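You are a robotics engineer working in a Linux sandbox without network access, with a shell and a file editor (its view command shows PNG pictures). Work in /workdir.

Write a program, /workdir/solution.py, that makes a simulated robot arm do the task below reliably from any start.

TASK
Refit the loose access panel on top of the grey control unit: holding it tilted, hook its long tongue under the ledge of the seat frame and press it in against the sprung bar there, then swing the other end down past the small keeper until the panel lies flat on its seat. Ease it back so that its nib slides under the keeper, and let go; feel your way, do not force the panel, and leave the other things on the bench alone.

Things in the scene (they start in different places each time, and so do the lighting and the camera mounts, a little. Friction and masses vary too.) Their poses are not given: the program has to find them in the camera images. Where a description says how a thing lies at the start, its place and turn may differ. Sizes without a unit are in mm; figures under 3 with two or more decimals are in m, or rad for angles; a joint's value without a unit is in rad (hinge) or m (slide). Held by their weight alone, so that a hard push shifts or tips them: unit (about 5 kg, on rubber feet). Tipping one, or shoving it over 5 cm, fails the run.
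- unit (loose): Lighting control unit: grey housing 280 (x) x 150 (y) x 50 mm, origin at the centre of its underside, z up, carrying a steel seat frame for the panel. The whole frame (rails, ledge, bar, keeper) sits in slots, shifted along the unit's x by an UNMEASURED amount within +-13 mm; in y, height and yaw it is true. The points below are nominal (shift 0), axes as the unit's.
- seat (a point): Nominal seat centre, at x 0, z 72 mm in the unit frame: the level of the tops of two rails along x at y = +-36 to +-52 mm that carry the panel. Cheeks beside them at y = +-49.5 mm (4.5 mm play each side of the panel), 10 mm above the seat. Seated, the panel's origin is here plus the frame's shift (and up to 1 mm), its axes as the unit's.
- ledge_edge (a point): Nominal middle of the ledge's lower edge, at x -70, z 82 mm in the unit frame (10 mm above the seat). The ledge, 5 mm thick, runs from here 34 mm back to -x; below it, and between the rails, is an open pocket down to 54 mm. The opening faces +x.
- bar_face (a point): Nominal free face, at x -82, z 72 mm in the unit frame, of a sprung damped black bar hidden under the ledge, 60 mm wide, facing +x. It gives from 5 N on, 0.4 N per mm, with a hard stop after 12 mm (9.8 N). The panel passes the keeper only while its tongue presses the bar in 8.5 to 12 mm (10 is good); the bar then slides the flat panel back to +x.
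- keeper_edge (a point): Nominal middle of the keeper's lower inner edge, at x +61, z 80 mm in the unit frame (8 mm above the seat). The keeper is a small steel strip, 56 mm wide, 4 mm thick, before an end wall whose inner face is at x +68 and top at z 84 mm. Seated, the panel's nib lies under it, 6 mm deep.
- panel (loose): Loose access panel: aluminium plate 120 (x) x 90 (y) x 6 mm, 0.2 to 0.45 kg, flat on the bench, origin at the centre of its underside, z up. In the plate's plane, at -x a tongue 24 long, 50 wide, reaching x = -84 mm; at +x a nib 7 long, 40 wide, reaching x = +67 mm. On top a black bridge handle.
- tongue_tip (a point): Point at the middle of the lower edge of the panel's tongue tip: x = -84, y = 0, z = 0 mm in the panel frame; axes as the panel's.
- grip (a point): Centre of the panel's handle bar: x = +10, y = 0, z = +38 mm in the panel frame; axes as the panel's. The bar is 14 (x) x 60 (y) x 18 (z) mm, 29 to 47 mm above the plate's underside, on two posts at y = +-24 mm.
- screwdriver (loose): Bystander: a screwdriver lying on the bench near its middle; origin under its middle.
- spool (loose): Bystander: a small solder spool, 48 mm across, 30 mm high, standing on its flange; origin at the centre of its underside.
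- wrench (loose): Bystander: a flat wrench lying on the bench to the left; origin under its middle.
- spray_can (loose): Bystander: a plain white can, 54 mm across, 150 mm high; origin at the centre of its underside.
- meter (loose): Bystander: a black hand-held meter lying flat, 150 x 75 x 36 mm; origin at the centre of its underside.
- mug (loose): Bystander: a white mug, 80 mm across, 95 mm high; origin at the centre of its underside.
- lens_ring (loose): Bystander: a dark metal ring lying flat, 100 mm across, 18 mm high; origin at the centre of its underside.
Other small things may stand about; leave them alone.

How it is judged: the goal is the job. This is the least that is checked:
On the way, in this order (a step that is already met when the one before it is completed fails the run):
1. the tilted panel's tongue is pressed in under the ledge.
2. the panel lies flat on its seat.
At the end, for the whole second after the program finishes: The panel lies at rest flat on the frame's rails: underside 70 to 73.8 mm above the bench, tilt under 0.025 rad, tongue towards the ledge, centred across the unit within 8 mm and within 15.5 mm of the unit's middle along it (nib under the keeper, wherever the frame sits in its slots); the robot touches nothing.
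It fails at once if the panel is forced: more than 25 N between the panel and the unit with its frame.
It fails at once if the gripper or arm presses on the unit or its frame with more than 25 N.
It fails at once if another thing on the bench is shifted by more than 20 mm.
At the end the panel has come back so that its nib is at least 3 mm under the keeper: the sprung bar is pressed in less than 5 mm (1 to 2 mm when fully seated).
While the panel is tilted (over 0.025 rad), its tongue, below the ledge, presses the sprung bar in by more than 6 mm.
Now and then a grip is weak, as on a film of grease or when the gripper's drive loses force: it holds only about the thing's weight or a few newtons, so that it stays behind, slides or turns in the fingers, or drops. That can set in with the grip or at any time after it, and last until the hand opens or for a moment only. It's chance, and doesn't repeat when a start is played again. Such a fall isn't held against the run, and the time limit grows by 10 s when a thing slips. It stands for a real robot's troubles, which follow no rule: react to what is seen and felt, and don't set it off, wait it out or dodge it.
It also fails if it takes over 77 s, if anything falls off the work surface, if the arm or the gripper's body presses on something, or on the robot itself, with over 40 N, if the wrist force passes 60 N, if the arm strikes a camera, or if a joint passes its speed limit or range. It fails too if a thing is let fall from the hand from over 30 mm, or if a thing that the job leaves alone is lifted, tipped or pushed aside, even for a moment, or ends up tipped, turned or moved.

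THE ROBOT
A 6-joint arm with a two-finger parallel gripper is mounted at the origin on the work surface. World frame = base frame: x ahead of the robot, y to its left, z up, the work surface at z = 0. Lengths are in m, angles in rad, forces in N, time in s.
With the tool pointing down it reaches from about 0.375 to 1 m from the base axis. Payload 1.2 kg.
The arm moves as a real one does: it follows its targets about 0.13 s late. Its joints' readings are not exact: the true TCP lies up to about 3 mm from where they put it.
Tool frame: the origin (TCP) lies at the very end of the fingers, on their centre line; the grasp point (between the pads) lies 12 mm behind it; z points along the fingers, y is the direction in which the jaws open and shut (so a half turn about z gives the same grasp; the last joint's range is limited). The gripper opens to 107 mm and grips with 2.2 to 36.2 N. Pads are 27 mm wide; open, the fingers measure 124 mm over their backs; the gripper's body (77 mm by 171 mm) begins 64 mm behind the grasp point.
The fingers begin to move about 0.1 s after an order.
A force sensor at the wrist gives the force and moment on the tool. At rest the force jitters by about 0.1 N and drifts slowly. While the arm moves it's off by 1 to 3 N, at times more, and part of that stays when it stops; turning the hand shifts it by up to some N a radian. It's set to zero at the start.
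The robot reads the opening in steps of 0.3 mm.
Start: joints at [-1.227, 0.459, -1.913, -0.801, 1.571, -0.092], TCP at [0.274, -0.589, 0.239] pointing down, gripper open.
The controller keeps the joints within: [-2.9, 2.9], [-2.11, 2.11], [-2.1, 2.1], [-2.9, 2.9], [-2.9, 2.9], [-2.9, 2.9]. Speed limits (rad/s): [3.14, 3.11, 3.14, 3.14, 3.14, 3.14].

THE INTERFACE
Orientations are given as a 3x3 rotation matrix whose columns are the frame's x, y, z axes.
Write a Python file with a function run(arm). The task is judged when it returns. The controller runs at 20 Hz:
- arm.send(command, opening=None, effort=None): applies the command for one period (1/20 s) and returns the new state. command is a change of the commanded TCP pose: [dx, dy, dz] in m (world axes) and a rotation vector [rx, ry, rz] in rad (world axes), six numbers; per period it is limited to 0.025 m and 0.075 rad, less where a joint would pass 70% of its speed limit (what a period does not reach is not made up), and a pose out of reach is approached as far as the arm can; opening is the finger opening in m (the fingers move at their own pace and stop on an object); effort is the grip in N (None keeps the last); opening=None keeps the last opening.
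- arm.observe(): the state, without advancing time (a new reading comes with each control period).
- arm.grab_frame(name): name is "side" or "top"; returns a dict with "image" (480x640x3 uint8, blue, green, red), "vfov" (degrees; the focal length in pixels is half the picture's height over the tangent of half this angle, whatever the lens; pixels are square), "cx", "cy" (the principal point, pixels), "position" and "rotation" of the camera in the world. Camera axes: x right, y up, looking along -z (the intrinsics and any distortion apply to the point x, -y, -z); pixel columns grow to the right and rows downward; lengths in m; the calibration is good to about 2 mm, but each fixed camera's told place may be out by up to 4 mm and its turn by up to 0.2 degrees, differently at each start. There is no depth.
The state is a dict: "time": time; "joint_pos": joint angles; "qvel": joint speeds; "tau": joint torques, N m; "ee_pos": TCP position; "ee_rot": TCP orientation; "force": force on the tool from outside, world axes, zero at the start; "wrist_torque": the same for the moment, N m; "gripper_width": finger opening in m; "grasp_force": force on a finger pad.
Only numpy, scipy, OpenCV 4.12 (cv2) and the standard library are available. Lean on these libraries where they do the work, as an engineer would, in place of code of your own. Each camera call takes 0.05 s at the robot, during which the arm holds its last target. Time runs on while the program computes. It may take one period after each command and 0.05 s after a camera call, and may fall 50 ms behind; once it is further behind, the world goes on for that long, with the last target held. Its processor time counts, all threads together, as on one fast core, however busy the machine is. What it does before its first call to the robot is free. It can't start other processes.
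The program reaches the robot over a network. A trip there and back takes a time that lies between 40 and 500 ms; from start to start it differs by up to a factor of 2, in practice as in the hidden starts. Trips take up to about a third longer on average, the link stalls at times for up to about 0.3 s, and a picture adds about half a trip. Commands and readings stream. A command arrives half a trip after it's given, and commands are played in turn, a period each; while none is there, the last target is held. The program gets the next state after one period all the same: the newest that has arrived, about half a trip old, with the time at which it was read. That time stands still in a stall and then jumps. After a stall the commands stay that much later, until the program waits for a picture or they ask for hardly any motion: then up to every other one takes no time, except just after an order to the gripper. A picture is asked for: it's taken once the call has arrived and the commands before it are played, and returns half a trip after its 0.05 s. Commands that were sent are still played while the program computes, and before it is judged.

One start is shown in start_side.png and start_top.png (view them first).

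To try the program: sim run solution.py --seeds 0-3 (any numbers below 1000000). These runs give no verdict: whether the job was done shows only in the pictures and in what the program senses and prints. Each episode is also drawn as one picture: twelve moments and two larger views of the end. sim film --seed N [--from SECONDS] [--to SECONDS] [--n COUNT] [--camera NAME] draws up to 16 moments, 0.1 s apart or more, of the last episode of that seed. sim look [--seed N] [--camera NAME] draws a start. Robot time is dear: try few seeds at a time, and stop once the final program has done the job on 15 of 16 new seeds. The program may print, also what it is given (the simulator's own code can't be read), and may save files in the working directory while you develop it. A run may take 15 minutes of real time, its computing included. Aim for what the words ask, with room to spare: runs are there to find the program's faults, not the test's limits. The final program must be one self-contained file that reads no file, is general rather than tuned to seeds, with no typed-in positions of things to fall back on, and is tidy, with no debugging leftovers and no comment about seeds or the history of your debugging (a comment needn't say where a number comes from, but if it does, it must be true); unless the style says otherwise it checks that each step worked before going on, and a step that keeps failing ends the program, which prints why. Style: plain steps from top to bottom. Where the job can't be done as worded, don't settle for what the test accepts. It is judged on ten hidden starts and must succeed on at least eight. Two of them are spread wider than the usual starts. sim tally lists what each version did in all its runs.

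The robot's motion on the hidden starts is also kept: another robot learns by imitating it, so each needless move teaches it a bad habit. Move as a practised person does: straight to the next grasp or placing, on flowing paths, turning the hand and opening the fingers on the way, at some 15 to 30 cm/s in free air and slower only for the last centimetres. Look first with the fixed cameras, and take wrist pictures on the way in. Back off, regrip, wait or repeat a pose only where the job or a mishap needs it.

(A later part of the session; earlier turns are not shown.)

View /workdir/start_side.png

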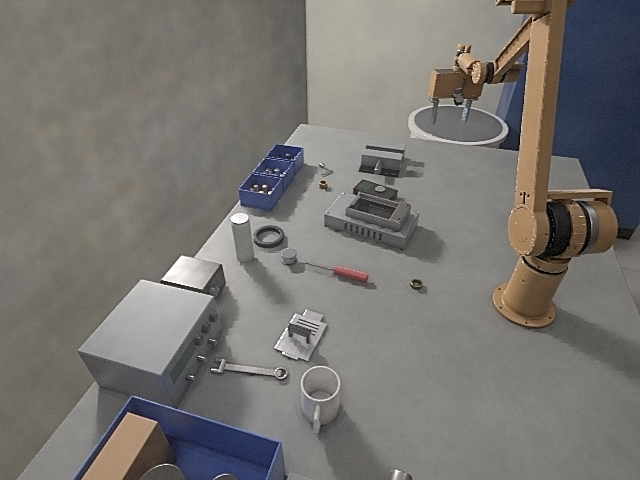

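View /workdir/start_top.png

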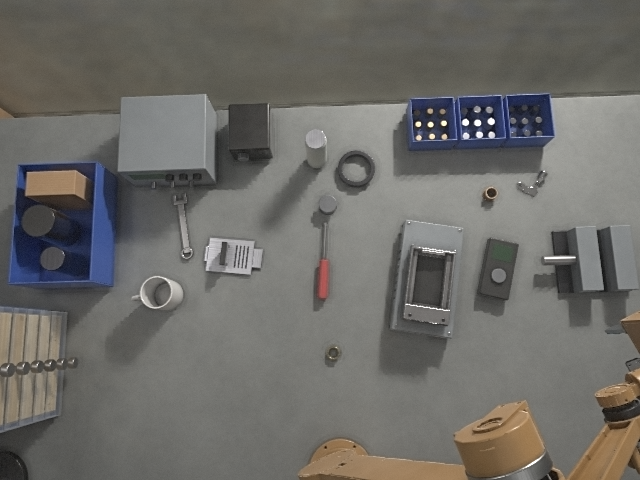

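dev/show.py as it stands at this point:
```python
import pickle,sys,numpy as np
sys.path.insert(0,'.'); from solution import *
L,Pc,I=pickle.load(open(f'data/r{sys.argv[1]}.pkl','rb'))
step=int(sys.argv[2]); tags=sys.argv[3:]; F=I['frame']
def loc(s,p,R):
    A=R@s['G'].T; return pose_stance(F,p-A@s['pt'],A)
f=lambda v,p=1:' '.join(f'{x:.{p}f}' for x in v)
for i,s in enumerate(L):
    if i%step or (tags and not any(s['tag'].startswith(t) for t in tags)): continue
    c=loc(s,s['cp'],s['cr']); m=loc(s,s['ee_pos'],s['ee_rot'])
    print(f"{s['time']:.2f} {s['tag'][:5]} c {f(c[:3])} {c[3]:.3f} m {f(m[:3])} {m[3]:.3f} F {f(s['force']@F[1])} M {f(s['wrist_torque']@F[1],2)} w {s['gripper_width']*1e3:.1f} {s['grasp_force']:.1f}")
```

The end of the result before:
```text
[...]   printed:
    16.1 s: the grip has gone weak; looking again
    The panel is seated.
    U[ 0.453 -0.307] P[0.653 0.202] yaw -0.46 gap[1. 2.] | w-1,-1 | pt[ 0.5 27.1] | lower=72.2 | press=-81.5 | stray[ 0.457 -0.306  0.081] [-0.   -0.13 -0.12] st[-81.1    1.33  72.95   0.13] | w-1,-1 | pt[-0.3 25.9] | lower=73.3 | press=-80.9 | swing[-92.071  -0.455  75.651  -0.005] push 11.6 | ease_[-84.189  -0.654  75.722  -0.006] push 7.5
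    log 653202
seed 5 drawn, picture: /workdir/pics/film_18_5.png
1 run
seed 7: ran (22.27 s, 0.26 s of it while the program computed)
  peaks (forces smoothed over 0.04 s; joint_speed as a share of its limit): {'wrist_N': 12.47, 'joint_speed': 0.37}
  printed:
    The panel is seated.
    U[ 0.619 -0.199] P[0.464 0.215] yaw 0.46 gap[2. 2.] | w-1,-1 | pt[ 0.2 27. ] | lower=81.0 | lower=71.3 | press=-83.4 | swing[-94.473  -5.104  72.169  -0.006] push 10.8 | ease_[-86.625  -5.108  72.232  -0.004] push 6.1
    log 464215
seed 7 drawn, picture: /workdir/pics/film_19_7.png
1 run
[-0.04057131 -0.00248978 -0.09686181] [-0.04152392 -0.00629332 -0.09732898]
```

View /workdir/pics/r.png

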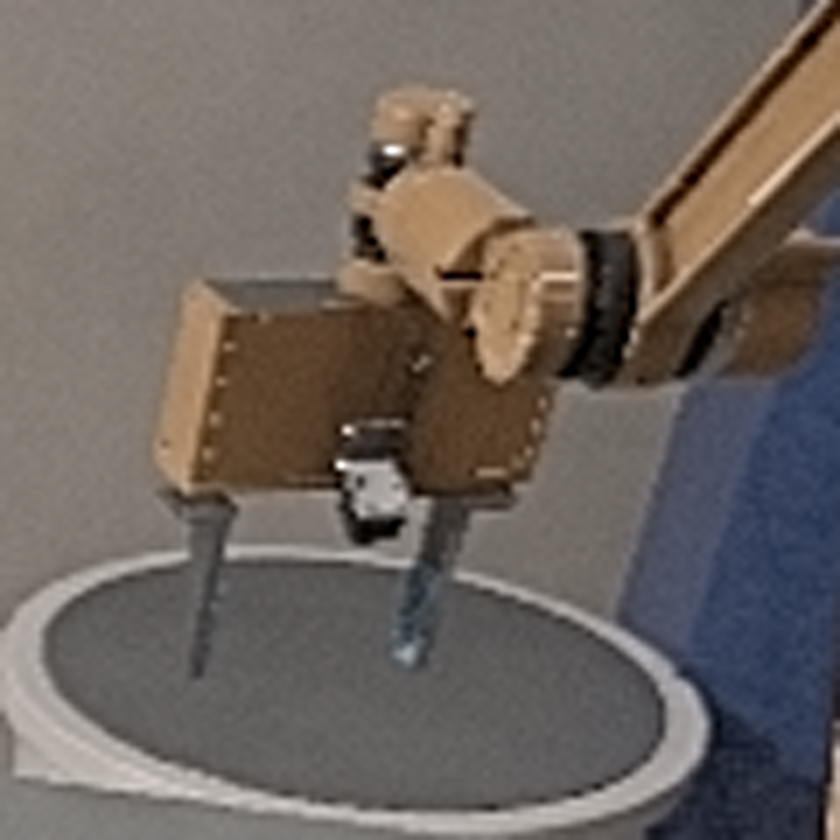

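```bash
cd /workdir; python3 dev/show.py 514277 1 | awk '$1>14.5 && $1<16.6'; echo;  python3 dev/show.py 653202 2 | awk '$1>15.4 && $1<17 || $1>21.3' | head -95; sim film --seed 4 --from 7 --to 22 --n 12
```

View /workdir/pics/film_18_5.png

```text
14.52 pick c -18.8 -281.1 6.1 0.000 m -18.8 -281.2 27.6 -0.000 F 2.4 7.1 0.6 M 0.24 -0.04 0.06 w 50.0 0.0
14.57 pick c -18.8 -281.1 3.6 0.000 m -18.9 -281.2 21.3 -0.000 F 2.2 7.4 0.3 M 0.24 -0.05 0.06 w 50.0 0.0
14.62 pick c -18.8 -281.0 2.0 0.000 m -18.9 -281.2 15.8 -0.000 F 2.2 7.9 0.5 M 0.25 -0.04 0.06 w 50.0 0.0
14.67 pick c -18.9 -281.0 1.0 0.000 m -19.0 -281.2 11.3 -0.000 F 2.2 8.0 -0.3 M 0.25 -0.05 0.06 w 50.0 0.0
14.71 pick c -18.9 -281.0 0.4 0.000 m -19.0 -281.2 8.2 -0.000 F 1.8 7.8 -0.5 M 0.24 -0.05 0.06 w 50.0 0.0
14.77 pick c -18.9 -281.0 0.1 0.000 m -19.0 -281.1 4.8 -0.000 F 2.6 7.3 -0.4 M 0.24 -0.05 0.06 w 50.0 0.0
14.82 pick c -18.9 -281.0 -0.0 0.000 m -19.0 -281.1 2.8 -0.000 F 2.3 7.3 -0.3 M 0.25 -0.05 0.06 w 50.0 0.0
14.88 pick c -18.9 -281.0 -0.0 0.000 m -19.0 -281.0 1.3 -0.000 F 2.4 7.7 -0.5 M 0.25 -0.05 0.06 w 50.0 0.0
14.92 pick c -18.9 -281.0 -0.0 0.000 m -19.0 -281.0 0.7 -0.000 F 2.6 7.6 -0.1 M 0.25 -0.05 0.05 w 50.0 0.0
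14.97 pick c -18.9 -281.0 -0.0 0.000 m -19.0 -281.0 0.3 -0.000 F 2.3 7.6 -0.1 M 0.24 -0.05 0.05 w 50.0 0.0
15.02 pick c -18.9 -281.0 -0.0 0.000 m -18.9 -281.0 0.1 -0.000 F 2.3 7.2 -0.1 M 0.24 -0.05 0.05 w 50.0 0.0
15.07 pick c -18.9 -281.0 -0.0 0.000 m -18.9 -281.0 0.1 -0.000 F 2.4 7.3 -0.0 M 0.23 -0.05 0.06 w 46.6 0.0
15.12 pick c -18.9 -281.0 -0.0 0.000 m -18.9 -281.0 0.1 0.000 F 2.2 7.5 0.1 M 0.24 -0.05 0.05 w 38.5 0.0
15.17 pick c -18.9 -281.0 -0.0 0.000 m -18.9 -280.9 0.0 0.000 F 2.4 7.4 -0.0 M 0.23 -0.05 0.05 w 28.8 0.0
15.22 pick c -18.9 -281.0 -0.0 0.000 m -18.9 -280.9 -0.0 -0.000 F 2.2 7.5 -0.1 M 0.24 -0.05 0.06 w 18.6 0.0
15.25 pick c -18.9 -281.0 -0.0 0.000 m -18.9 -280.8 -0.0 -0.001 F 1.5 6.2 1.4 M 0.36 0.02 -0.07 w 13.9 36.0
15.32 carry c -18.9 -280.8 0.3 -0.001 m -18.8 -280.8 0.0 -0.001 F 3.1 6.2 1.0 M 0.37 -0.21 -0.00 w 13.9 35.9
15.37 carry c -18.8 -280.8 1.0 -0.001 m -18.8 -280.8 0.0 -0.001 F 3.0 6.2 1.2 M 0.38 -0.20 -0.00 w 13.9 35.9
15.41 carry c -18.7 -280.8 2.5 -0.001 m -18.8 -280.8 0.0 -0.001 F 2.8 6.2 1.6 M 0.38 -0.22 -0.00 w 13.9 35.9
15.47 carry c -18.6 -280.8 5.0 -0.001 m -18.8 -280.8 -0.1 -0.001 F 2.6 7.4 0.4 M 0.37 -0.08 0.09 w 14.1 11.6
15.51 carry c -18.5 -280.9 8.8 -0.001 m -18.8 -280.8 -0.1 -0.001 F 2.5 7.5 -0.1 M 0.39 -0.06 0.09 w 14.1 9.3
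15.57 carry c -18.2 -281.0 14.0 -0.001 m -18.9 -280.8 -0.0 -0.001 F 2.5 7.5 -1.0 M 0.41 -0.08 0.07 w 14.1 8.7
15.62 carry c -18.0 -281.0 20.5 -0.000 m -19.3 -280.8 0.8 -0.001 F 2.0 7.6 -1.4 M 0.38 -0.07 0.07 w 14.1 8.6
15.67 carry c -17.9 -281.1 28.0 -0.000 m -19.5 -280.8 2.3 -0.001 F 2.6 7.4 -1.4 M 0.33 -0.05 0.08 w 14.1 8.6
15.72 carry c -17.8 -281.1 36.2 -0.000 m -19.5 -280.8 5.6 -0.001 F 2.2 7.1 -1.0 M 0.31 -0.04 0.07 w 14.1 8.6
15.77 carry c -17.7 -281.1 45.0 -0.000 m -19.2 -280.9 10.3 -0.000 F 1.9 7.3 -1.2 M 0.29 -0.04 0.07 w 13.9 8.6
15.82 carry c -17.7 -281.2 54.3 -0.000 m -18.8 -281.0 16.5 -0.000 F 1.4 8.0 -1.4 M 0.28 -0.03 0.06 w 13.9 8.6
15.87 carry c -17.7 -281.2 63.8 -0.000 m -18.5 -281.1 23.9 0.000 F 3.1 6.7 -0.0 M 0.20 -0.05 0.06 w 6.3 0.0
15.91 let_g c -17.7 -281.2 63.8 -0.000 m -18.1 -281.2 30.8 0.000 F 2.3 7.4 -0.7 M 0.23 -0.06 0.06 w 2.6 0.0
15.96 let_g c -17.7 -281.2 63.8 -0.000 m -17.8 -281.2 39.6 0.000 F 2.5 7.6 -1.0 M 0.23 -0.04 0.06 w 0.8 0.0
15.98 let_g c -17.7 -281.2 63.8 -0.000 m -17.7 -281.2 44.1 0.001 F 2.1 7.0 -0.6 M 0.25 -0.04 0.06 w 0.5 0.0
15.98 let_g c -17.7 -281.2 63.8 -0.000 m -17.7 -281.2 44.1 0.001 F 2.1 7.0 -0.6 M 0.25 -0.04 0.06 w 0.5 0.0
16.10 let_g c -17.7 -281.2 63.8 -0.000 m -16.8 -281.4 62.0 0.001 F 2.1 7.4 1.0 M 0.25 -0.06 0.06 w 2.1 0.0
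16.17 let_g c -17.7 -281.2 63.8 -0.000 m -16.6 -281.5 64.8 0.002 F 1.7 7.5 0.8 M 0.24 -0.03 0.06 w 11.8 0.0
16.21 let_g c -17.7 -281.2 63.8 -0.000 m -16.8 -281.4 64.8 0.001 F 1.5 7.4 -0.1 M 0.24 -0.03 0.07 w 19.9 0.0
16.26 let_g c -17.7 -281.2 64.0 -0.000 m -17.1 -281.4 64.5 0.001 F 2.2 7.4 -0.1 M 0.23 -0.03 0.05 w 30.1 0.0
16.32 let_g c -17.7 -281.2 64.5 -0.000 m -17.4 -281.3 63.9 0.001 F 2.2 7.1 -0.3 M 0.23 -0.03 0.06 w 41.9 0.0
16.37 let_g c -17.7 -281.2 65.5 -0.000 m -17.5 -281.3 63.5 0.001 F 2.2 7.3 -0.2 M 0.23 -0.04 0.05 w 47.2 0.0
16.41 let_g c -17.7 -281.2 67.1 -0.000 m -17.6 -281.3 63.3 0.001 F 2.0 7.5 -0.0 M 0.23 -0.04 0.06 w 48.7 0.0
16.47 let_g c -17.6 -281.2 69.7 -0.000 m -17.7 -281.2 63.2 0.001 F 2.1 7.3 0.3 M 0.23 -0.05 0.06 w 49.8 0.0
16.52 let_g c -17.6 -281.2 73.6 -0.000 m -17.8 -281.2 63.3 0.000 F 2.1 7.3 0.0 M 0.24 -0.05 0.05 w 49.8 0.0
16.55 let_g c -17.4 -281.3 78.7 -0.000 m -17.9 -281.2 63.4 0.000 F 2.2 7.3 0.1 M 0.24 -0.04 0.06 w 50.0 0.0

15.42 press c -95.8 0.0 74.2 0.220 m -90.6 -0.4 73.9 0.228 F 9.7 0.9 -2.1 M 0.18 -1.81 0.06 w 13.9 36.0
15.52 swing c -96.1 0.0 74.2 0.210 m -91.5 -0.3 73.9 0.229 F 9.4 0.8 -1.9 M 0.18 -1.87 0.06 w 13.9 36.0
15.62 swing c -96.1 0.0 74.2 0.190 m -92.2 -0.4 73.9 0.229 F 9.7 0.8 -1.8 M 0.20 -1.88 0.06 w 13.9 36.0
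15.71 swing c -96.1 -0.0 74.2 0.174 m -92.5 -0.5 74.1 0.228 F 9.9 1.2 -2.9 M 0.23 -1.94 0.09 w 13.9 36.0
15.82 swing c -96.0 -0.0 74.2 0.166 m -92.7 -0.9 74.6 0.212 F 9.9 1.1 -4.8 M 0.30 -2.01 0.08 w 13.9 36.1
15.92 swing c -96.0 -0.0 74.2 0.153 m -92.6 -0.8 74.0 0.196 F 9.5 0.8 -4.2 M 0.22 -2.04 0.07 w 13.9 36.1
16.02 swing c -95.9 0.0 74.2 0.137 m -92.7 -0.8 73.7 0.183 F 10.0 0.5 -4.0 M 0.16 -2.03 0.08 w 13.9 36.1
16.12 swing c -95.9 0.0 74.2 0.124 m -94.8 -0.7 74.9 0.164 F 4.9 0.6 0.7 M 0.08 -0.71 0.03 w 22.5 2.1
16.22 let_g c -95.9 -0.0 74.4 0.124 m -95.2 -0.8 75.0 0.151 F 5.6 0.4 0.3 M 0.09 -0.80 0.03 w 29.9 2.2
16.32 let_g c -96.1 -0.0 75.8 0.124 m -91.7 -0.9 74.4 0.146 F 13.3 2.4 -0.5 M 0.45 -1.89 0.19 w 13.9 35.7
16.42 let_g c -96.5 -0.1 80.1 0.124 m -93.8 -0.8 74.3 0.131 F 5.8 -0.0 1.4 M 0.02 -0.96 0.02 w 18.6 2.7
16.51 let_g c -97.2 -0.2 89.0 0.124 m -95.7 -0.5 74.6 0.124 F 2.9 0.1 -0.6 M -0.01 -0.28 -0.01 w 35.1 0.9
16.62 let_g c -97.8 -0.3 102.7 0.124 m -97.2 0.0 76.9 0.120 F 1.2 0.4 -0.3 M 0.02 0.02 -0.01 w 48.5 0.0
16.73 let_g c -98.8 -1.6 119.6 0.124 m -98.2 0.1 83.1 0.119 F 1.4 0.2 -0.5 M 0.02 0.02 -0.01 w 49.8 0.0
16.82 let_g c -102.0 -6.9 135.7 0.124 m -98.5 -0.3 94.4 0.120 F 0.7 -0.2 -0.4 M 0.01 0.04 -0.02 w 50.0 0.0
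16.92 let_g c -108.9 -19.0 147.2 0.124 m -98.7 -1.0 108.6 0.122 F 1.5 -0.2 -0.4 M 0.02 0.00 -0.03 w 50.0 0.0
21.39 carry c -80.6 1.3 73.0 0.136 m -80.4 1.3 72.9 0.131 F 5.7 -0.2 4.6 M -0.04 -0.63 -0.00 w 13.9 35.9
21.48 carry c -80.7 1.3 73.2 0.147 m -80.4 1.3 72.9 0.132 F 6.2 -0.6 6.5 M -0.12 -0.78 -0.02 w 13.9 36.0
21.59 carry c -80.7 1.3 73.6 0.166 m -80.3 1.4 72.6 0.136 F 6.6 -1.4 6.2 M -0.25 -0.77 0.02 w 13.9 36.1
21.69 carry c -80.2 1.3 74.1 0.188 m -80.2 1.5 72.5 0.148 F 6.4 -1.3 6.3 M -0.28 -0.72 0.04 w 13.9 36.1
21.78 carry c -78.8 1.3 74.6 0.207 m -80.4 1.5 72.8 0.165 F 5.2 -0.7 4.9 M -0.22 -0.54 0.08 w 13.9 36.0
21.89 carry c -76.1 1.2 75.0 0.216 m -80.4 1.6 73.3 0.186 F 2.6 0.0 0.3 M -0.10 -0.13 0.05 w 13.9 35.8
21.98 carry c -72.5 1.2 75.3 0.220 m -80.1 1.6 73.8 0.200 F 0.5 0.0 -3.6 M 0.01 0.26 -0.01 w 13.9 35.7
22.08 carry c -68.5 1.1 75.5 0.220 m -77.8 1.4 74.2 0.210 F 0.5 0.5 -3.9 M 0.03 0.25 0.01 w 13.9 35.7
22.19 carry c -64.5 1.1 76.3 0.220 m -73.3 0.6 74.9 0.216 F 0.7 0.2 -3.3 M -0.00 0.24 -0.01 w 13.9 35.7
22.28 carry c -60.4 1.0 79.3 0.220 m -69.4 0.7 75.4 0.218 F 0.6 0.8 -3.3 M 0.02 0.25 0.01 w 13.9 35.7
22.39 carry c -56.4 0.7 85.5 0.220 m -64.9 1.1 76.3 0.218 F 0.7 0.4 -3.5 M 0.01 0.24 -0.02 w 13.9 35.7
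22.49 carry c -53.2 0.4 93.4 0.220 m -60.9 1.1 79.6 0.217 F 0.3 0.1 -3.3 M 0.00 0.25 0.01 w 13.9 35.7
22.58 carry c -51.1 0.1 99.9 0.220 m -57.4 0.9 84.7 0.216 F 0.6 -0.2 -3.6 M 0.02 0.24 -0.00 w 13.9 35.7
22.68 carry c -50.2 0.0 103.2 0.220 m -54.2 0.5 92.3 0.216 F 0.5 0.4 -3.4 M 0.00 0.23 -0.00 w 13.9 35.7
22.78 carry c -50.0 -0.0 104.0 0.220 m -51.9 0.1 99.0 0.218 F 0.6 0.3 -2.7 M 0.03 0.21 0.00 w 13.9 35.7
22.89 lower c -51.0 -0.0 100.0 0.220 m -50.8 -0.1 102.9 0.218 F 0.6 0.5 -3.4 M 0.00 0.23 -0.00 w 13.9 35.7
22.99 lower c -52.0 0.0 96.0 0.220 m -50.8 -0.1 103.2 0.219 F 0.5 0.3 -2.9 M 0.01 0.22 -0.01 w 13.9 35.7
23.02 lower c -52.7 0.0 93.4 0.220 m -50.8 -0.1 102.8 0.219 F 0.8 0.1 -3.3 M 0.00 0.23 -0.01 w 13.9 35.7
23.18 lower c -53.3 -0.0 90.9 0.220 m -52.3 0.2 96.6 0.218 F 0.3 0.3 -3.7 M 0.02 0.24 -0.01 w 13.9 35.7
23.29 lower c -53.7 0.0 89.2 0.220 m -53.2 0.1 93.4 0.217 F -0.2 0.4 -3.5 M 0.02 0.25 0.01 w 13.9 35.7
23.39 lower c -54.2 -0.0 87.6 0.220 m -53.8 0.0 91.0 0.217 F 0.6 0.2 -2.9 M 0.02 0.23 -0.01 w 13.9 35.7
23.48 lower c -54.7 0.0 86.0 0.220 m -54.3 -0.0 89.3 0.217 F 0.4 0.3 -3.4 M 0.02 0.23 -0.00 w 13.9 35.7
23.59 lower c -55.0 -0.0 85.0 0.220 m -54.9 -0.1 87.5 0.218 F 0.0 -0.1 -3.6 M 0.01 0.24 -0.01 w 13.9 35.7
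23.68 lower c -55.3 0.0 84.1 0.220 m -55.3 -0.1 86.1 0.218 F 0.2 -0.2 -3.9 M 0.01 0.25 -0.01 w 13.9 35.7
23.78 lower c -55.6 0.0 83.2 0.220 m -55.7 -0.0 84.9 0.218 F 0.5 -0.0 -3.8 M -0.01 0.24 -0.02 w 13.9 35.7
23.88 lower c -55.9 0.0 82.3 0.220 m -55.9 -0.1 84.0 0.218 F 0.6 0.2 -3.7 M -0.00 0.23 -0.01 w 13.9 35.7
23.99 lower c -56.1 -0.0 81.4 0.220 m -56.2 -0.1 83.1 0.218 F 0.7 0.0 -3.5 M 0.01 0.25 -0.01 w 13.9 35.7
24.09 lower c -56.4 -0.0 80.5 0.220 m -56.5 -0.1 82.2 0.218 F 0.5 -0.1 -3.5 M -0.01 0.24 -0.01 w 13.9 35.7
24.18 lower c -56.7 0.0 79.6 0.220 m -56.8 -0.1 81.3 0.218 F 0.5 -0.3 -3.2 M 0.01 0.23 -0.02 w 13.9 35.7
24.28 lower c -57.0 0.0 78.7 0.220 m -57.1 -0.1 80.4 0.218 F 0.6 0.2 -3.4 M 0.00 0.24 -0.02 w 13.9 35.7
24.39 lower c -57.3 0.0 77.8 0.220 m -57.4 -0.0 79.4 0.218 F 0.5 0.3 -3.4 M 0.02 0.24 0.00 w 13.9 35.7
24.49 lower c -57.6 -0.0 76.9 0.220 m -57.7 -0.0 78.5 0.218 F 0.2 0.0 -3.5 M 0.01 0.24 0.01 w 13.9 35.7
24.58 lower c -57.9 -0.0 76.0 0.220 m -57.9 -0.0 77.7 0.218 F 0.4 0.0 -3.7 M 0.00 0.26 -0.00 w 13.9 35.7
24.69 lower c -58.2 -0.0 75.1 0.220 m -58.2 -0.1 76.7 0.218 F 0.5 0.3 -3.5 M 0.01 0.24 -0.00 w 13.9 35.7
24.78 lower c -58.4 0.0 74.2 0.220 m -58.5 -0.0 75.9 0.218 F 0.5 0.3 -3.7 M 0.01 0.24 -0.00 w 13.9 35.7
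24.89 lower c -58.7 0.0 73.3 0.220 m -58.8 -0.1 74.9 0.218 F 0.8 0.3 -3.3 M 0.01 0.25 -0.01 w 13.9 35.7
24.98 lower c -59.0 0.0 72.4 0.220 m -59.1 -0.0 74.1 0.218 F 0.6 0.1 -3.4 M 0.00 0.24 -0.01 w 13.9 35.7
25.09 lower c -59.3 -0.0 71.5 0.220 m -59.4 -0.0 73.3 0.217 F 1.4 0.1 -0.9 M -0.03 0.19 -0.02 w 13.9 35.8
25.19 press c -61.3 -0.0 75.3 0.220 m -59.5 -0.0 72.9 0.218 F 1.8 0.1 2.2 M -0.01 0.12 -0.02 w 13.9 35.9
25.28 press c -63.3 0.0 75.3 0.220 m -60.0 0.0 72.8 0.218 F 1.8 -0.1 2.3 M -0.04 0.12 -0.01 w 13.9 36.0
25.39 press c -65.3 0.0 75.3 0.220 m -62.1 0.1 73.7 0.217 F 0.3 0.4 -3.1 M -0.01 0.24 -0.00 w 13.9 35.7
25.49 press c -67.3 0.0 75.3 0.220 m -64.2 0.1 74.1 0.216 F 0.8 0.3 -3.3 M 0.02 0.24 -0.00 w 13.9 35.7
25.59 press c -69.3 0.0 75.3 0.220 m -66.1 0.0 74.4 0.217 F 0.3 0.1 -3.5 M 0.01 0.24 -0.00 w 13.9 35.7
25.69 press c -71.3 -0.0 75.3 0.220 m -68.0 -0.0 74.7 0.217 F 0.8 0.6 -3.3 M 0.03 0.23 0.00 w 13.9 35.7
25.78 press c -73.3 -0.0 75.3 0.220 m -69.8 -0.0 74.9 0.217 F 0.7 -0.0 -3.5 M 0.00 0.25 -0.01 w 13.9 35.7
25.88 press c -75.3 -0.0 75.3 0.220 m -71.7 -0.0 75.0 0.218 F 0.4 0.1 -3.1 M 0.01 0.25 -0.01 w 13.9 35.7
25.98 press c -77.3 -0.0 75.3 0.220 m -73.7 -0.1 75.1 0.218 F 0.9 0.1 -3.4 M 0.01 0.23 -0.02 w 13.9 35.7
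26.09 press c -79.3 0.0 75.3 0.220 m -75.9 -0.0 75.1 0.218 F 0.2 0.1 -3.4 M 0.02 0.24 0.00 w 13.9 35.7
26.18 press c -81.3 0.0 75.3 0.220 m -77.7 -0.0 75.1 0.218 F 0.7 0.2 -3.2 M 0.01 0.23 -0.01 w 13.9 35.7
26.28 press c -83.3 0.0 75.3 0.220 m -79.7 -0.1 75.1 0.218 F 0.4 0.1 -3.7 M 0.01 0.24 -0.01 w 13.9 35.7
26.38 press c -85.3 -0.0 75.3 0.220 m -80.9 -0.0 75.0 0.220 F 4.0 0.4 -3.1 M 0.06 -0.49 0.04 w 13.9 35.7
26.49 press c -87.3 0.0 75.3 0.220 m -82.0 -0.2 75.1 0.223 F 7.0 0.7 -3.1 M 0.07 -1.16 0.07 w 13.9 35.9
26.59 press c -88.9 -0.0 75.3 0.220 m -83.6 -0.1 75.1 0.224 F 7.3 0.6 -2.9 M 0.05 -1.32 0.08 w 13.9 35.9
26.69 press c -90.5 0.0 75.3 0.220 m -85.2 -0.1 75.1 0.224 F 7.7 0.4 -2.7 M 0.08 -1.44 0.07 w 13.9 35.9
26.78 press c -92.1 0.0 75.3 0.220 m -86.6 -0.1 75.1 0.225 F 7.9 0.7 -2.3 M 0.09 -1.53 0.08 w 13.9 35.9
26.88 press c -93.6 -0.0 75.3 0.220 m -88.0 -0.1 75.2 0.226 F 8.5 0.8 -1.8 M 0.10 -1.66 0.09 w 13.9 35.9
26.98 press c -95.0 -0.0 75.3 0.220 m -89.4 -0.2 75.1 0.226 F 9.4 0.4 -2.2 M 0.09 -1.77 0.08 w 13.9 36.0
27.08 swing c -95.5 0.0 75.3 0.210 m -90.7 -0.2 75.2 0.227 F 10.1 0.3 -1.9 M 0.11 -1.88 0.07 w 13.9 36.0
27.19 swing c -95.5 -0.0 75.3 0.190 m -92.0 -0.2 75.3 0.227 F 9.5 0.8 -2.2 M 0.08 -1.92 0.09 w 13.9 36.0
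27.28 swing c -95.5 -0.0 75.3 0.173 m -92.8 -0.4 76.0 0.219 F 9.1 1.5 -3.6 M 0.29 -1.94 0.05 w 13.9 36.1
27.39 swing c -95.3 -0.0 75.3 0.158 m -92.8 -0.6 75.8 0.201 F 9.9 1.3 -3.5 M 0.20 -2.07 0.07 w 13.9 36.1
27.48 swing c -95.2 -0.0 75.3 0.141 m -92.7 -0.5 75.6 0.187 F 10.9 0.9 -1.2 M 0.09 -2.11 0.08 w 13.9 36.1
27.59 swing c -95.1 -0.0 75.3 0.125 m -92.6 -0.6 75.7 0.169 F 10.5 0.6 -2.0 M 0.11 -2.10 0.09 w 13.9 36.1
27.68 swing c -95.0 -0.0 75.3 0.110 m -92.5 -0.6 75.6 0.154 F 10.9 0.2 -1.0 M 0.08 -2.13 0.09 w 13.9 36.1
27.79 swing c -94.9 -0.0 75.3 0.093 m -92.4 -0.6 75.6 0.136 F 10.5 0.6 -1.5 M 0.07 -2.16 0.10 w 13.9 36.1
27.89 swing c -94.8 0.0 75.3 0.077 m -92.3 -0.6 75.6 0.121 F 11.1 0.8 -1.1 M 0.05 -2.17 0.10 w 13.9 36.1
27.99 swing c -94.8 -0.0 75.3 0.061 m -92.2 -0.6 75.6 0.104 F 11.5 0.4 -0.9 M 0.05 -2.20 0.10 w 13.9 36.1
28.08 swing c -94.7 0.0 75.3 0.045 m -92.2 -0.6 75.6 0.089 F 11.0 0.3 -0.7 M 0.03 -2.21 0.11 w 13.9 36.0
28.18 swing c -94.7 0.0 75.3 0.029 m -92.1 -0.6 75.6 0.073 F 11.4 0.4 -0.8 M 0.02 -2.21 0.12 w 13.9 36.0
28.28 swing c -94.6 0.0 75.3 0.013 m -92.1 -0.6 75.6 0.057 F 11.7 0.4 -0.9 M 0.02 -2.24 0.13 w 13.9 36.0
28.38 swing c -94.6 -0.0 75.3 -0.003 m -92.1 -0.6 75.6 0.041 F 12.0 -0.0 -0.6 M 0.03 -2.26 0.14 w 13.9 36.0
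28.49 swing c -94.6 0.0 75.3 -0.018 m -92.0 -0.6 75.6 0.024 F 11.9 0.5 -0.4 M 0.02 -2.29 0.15 w 13.9 36.0
28.58 swing c -94.6 0.0 74.8 -0.018 m -92.0 -0.5 75.6 0.009 F 12.1 0.3 0.1 M 0.03 -2.30 0.16 w 13.9 36.0
28.69 swing c -94.6 0.0 74.3 -0.018 m -92.1 -0.5 75.7 -0.005 F 12.5 -0.8 6.7 M -0.20 -2.43 0.17 w 13.9 36.0
28.79 ease_ c -93.0 -0.0 75.7 -0.017 m -92.2 -0.5 75.9 -0.009 F 11.2 -0.1 6.4 M -0.04 -2.29 0.17 w 13.9 36.1
28.88 ease_ c -91.4 0.0 75.7 -0.015 m -92.1 -0.5 76.0 -0.009 F 10.2 0.3 1.6 M 0.03 -2.10 0.17 w 13.9 36.1
28.98 ease_ c -89.8 0.0 75.7 -0.014 m -91.1 -0.6 75.9 -0.009 F 9.9 0.3 -1.5 M 0.08 -2.02 0.12 w 13.9 36.1
29.07 ease_ c -88.2 0.0 75.7 -0.013 m -90.0 -0.6 75.9 -0.009 F 9.5 0.2 -1.3 M 0.06 -1.93 0.10 w 13.9 36.1
29.18 ease_ c -86.9 0.0 75.7 -0.012 m -88.5 -0.6 75.9 -0.008 F 8.5 -0.0 -1.8 M 0.05 -1.80 0.10 w 13.9 36.1
picture: /workdir/pics/part_0_4.png
```

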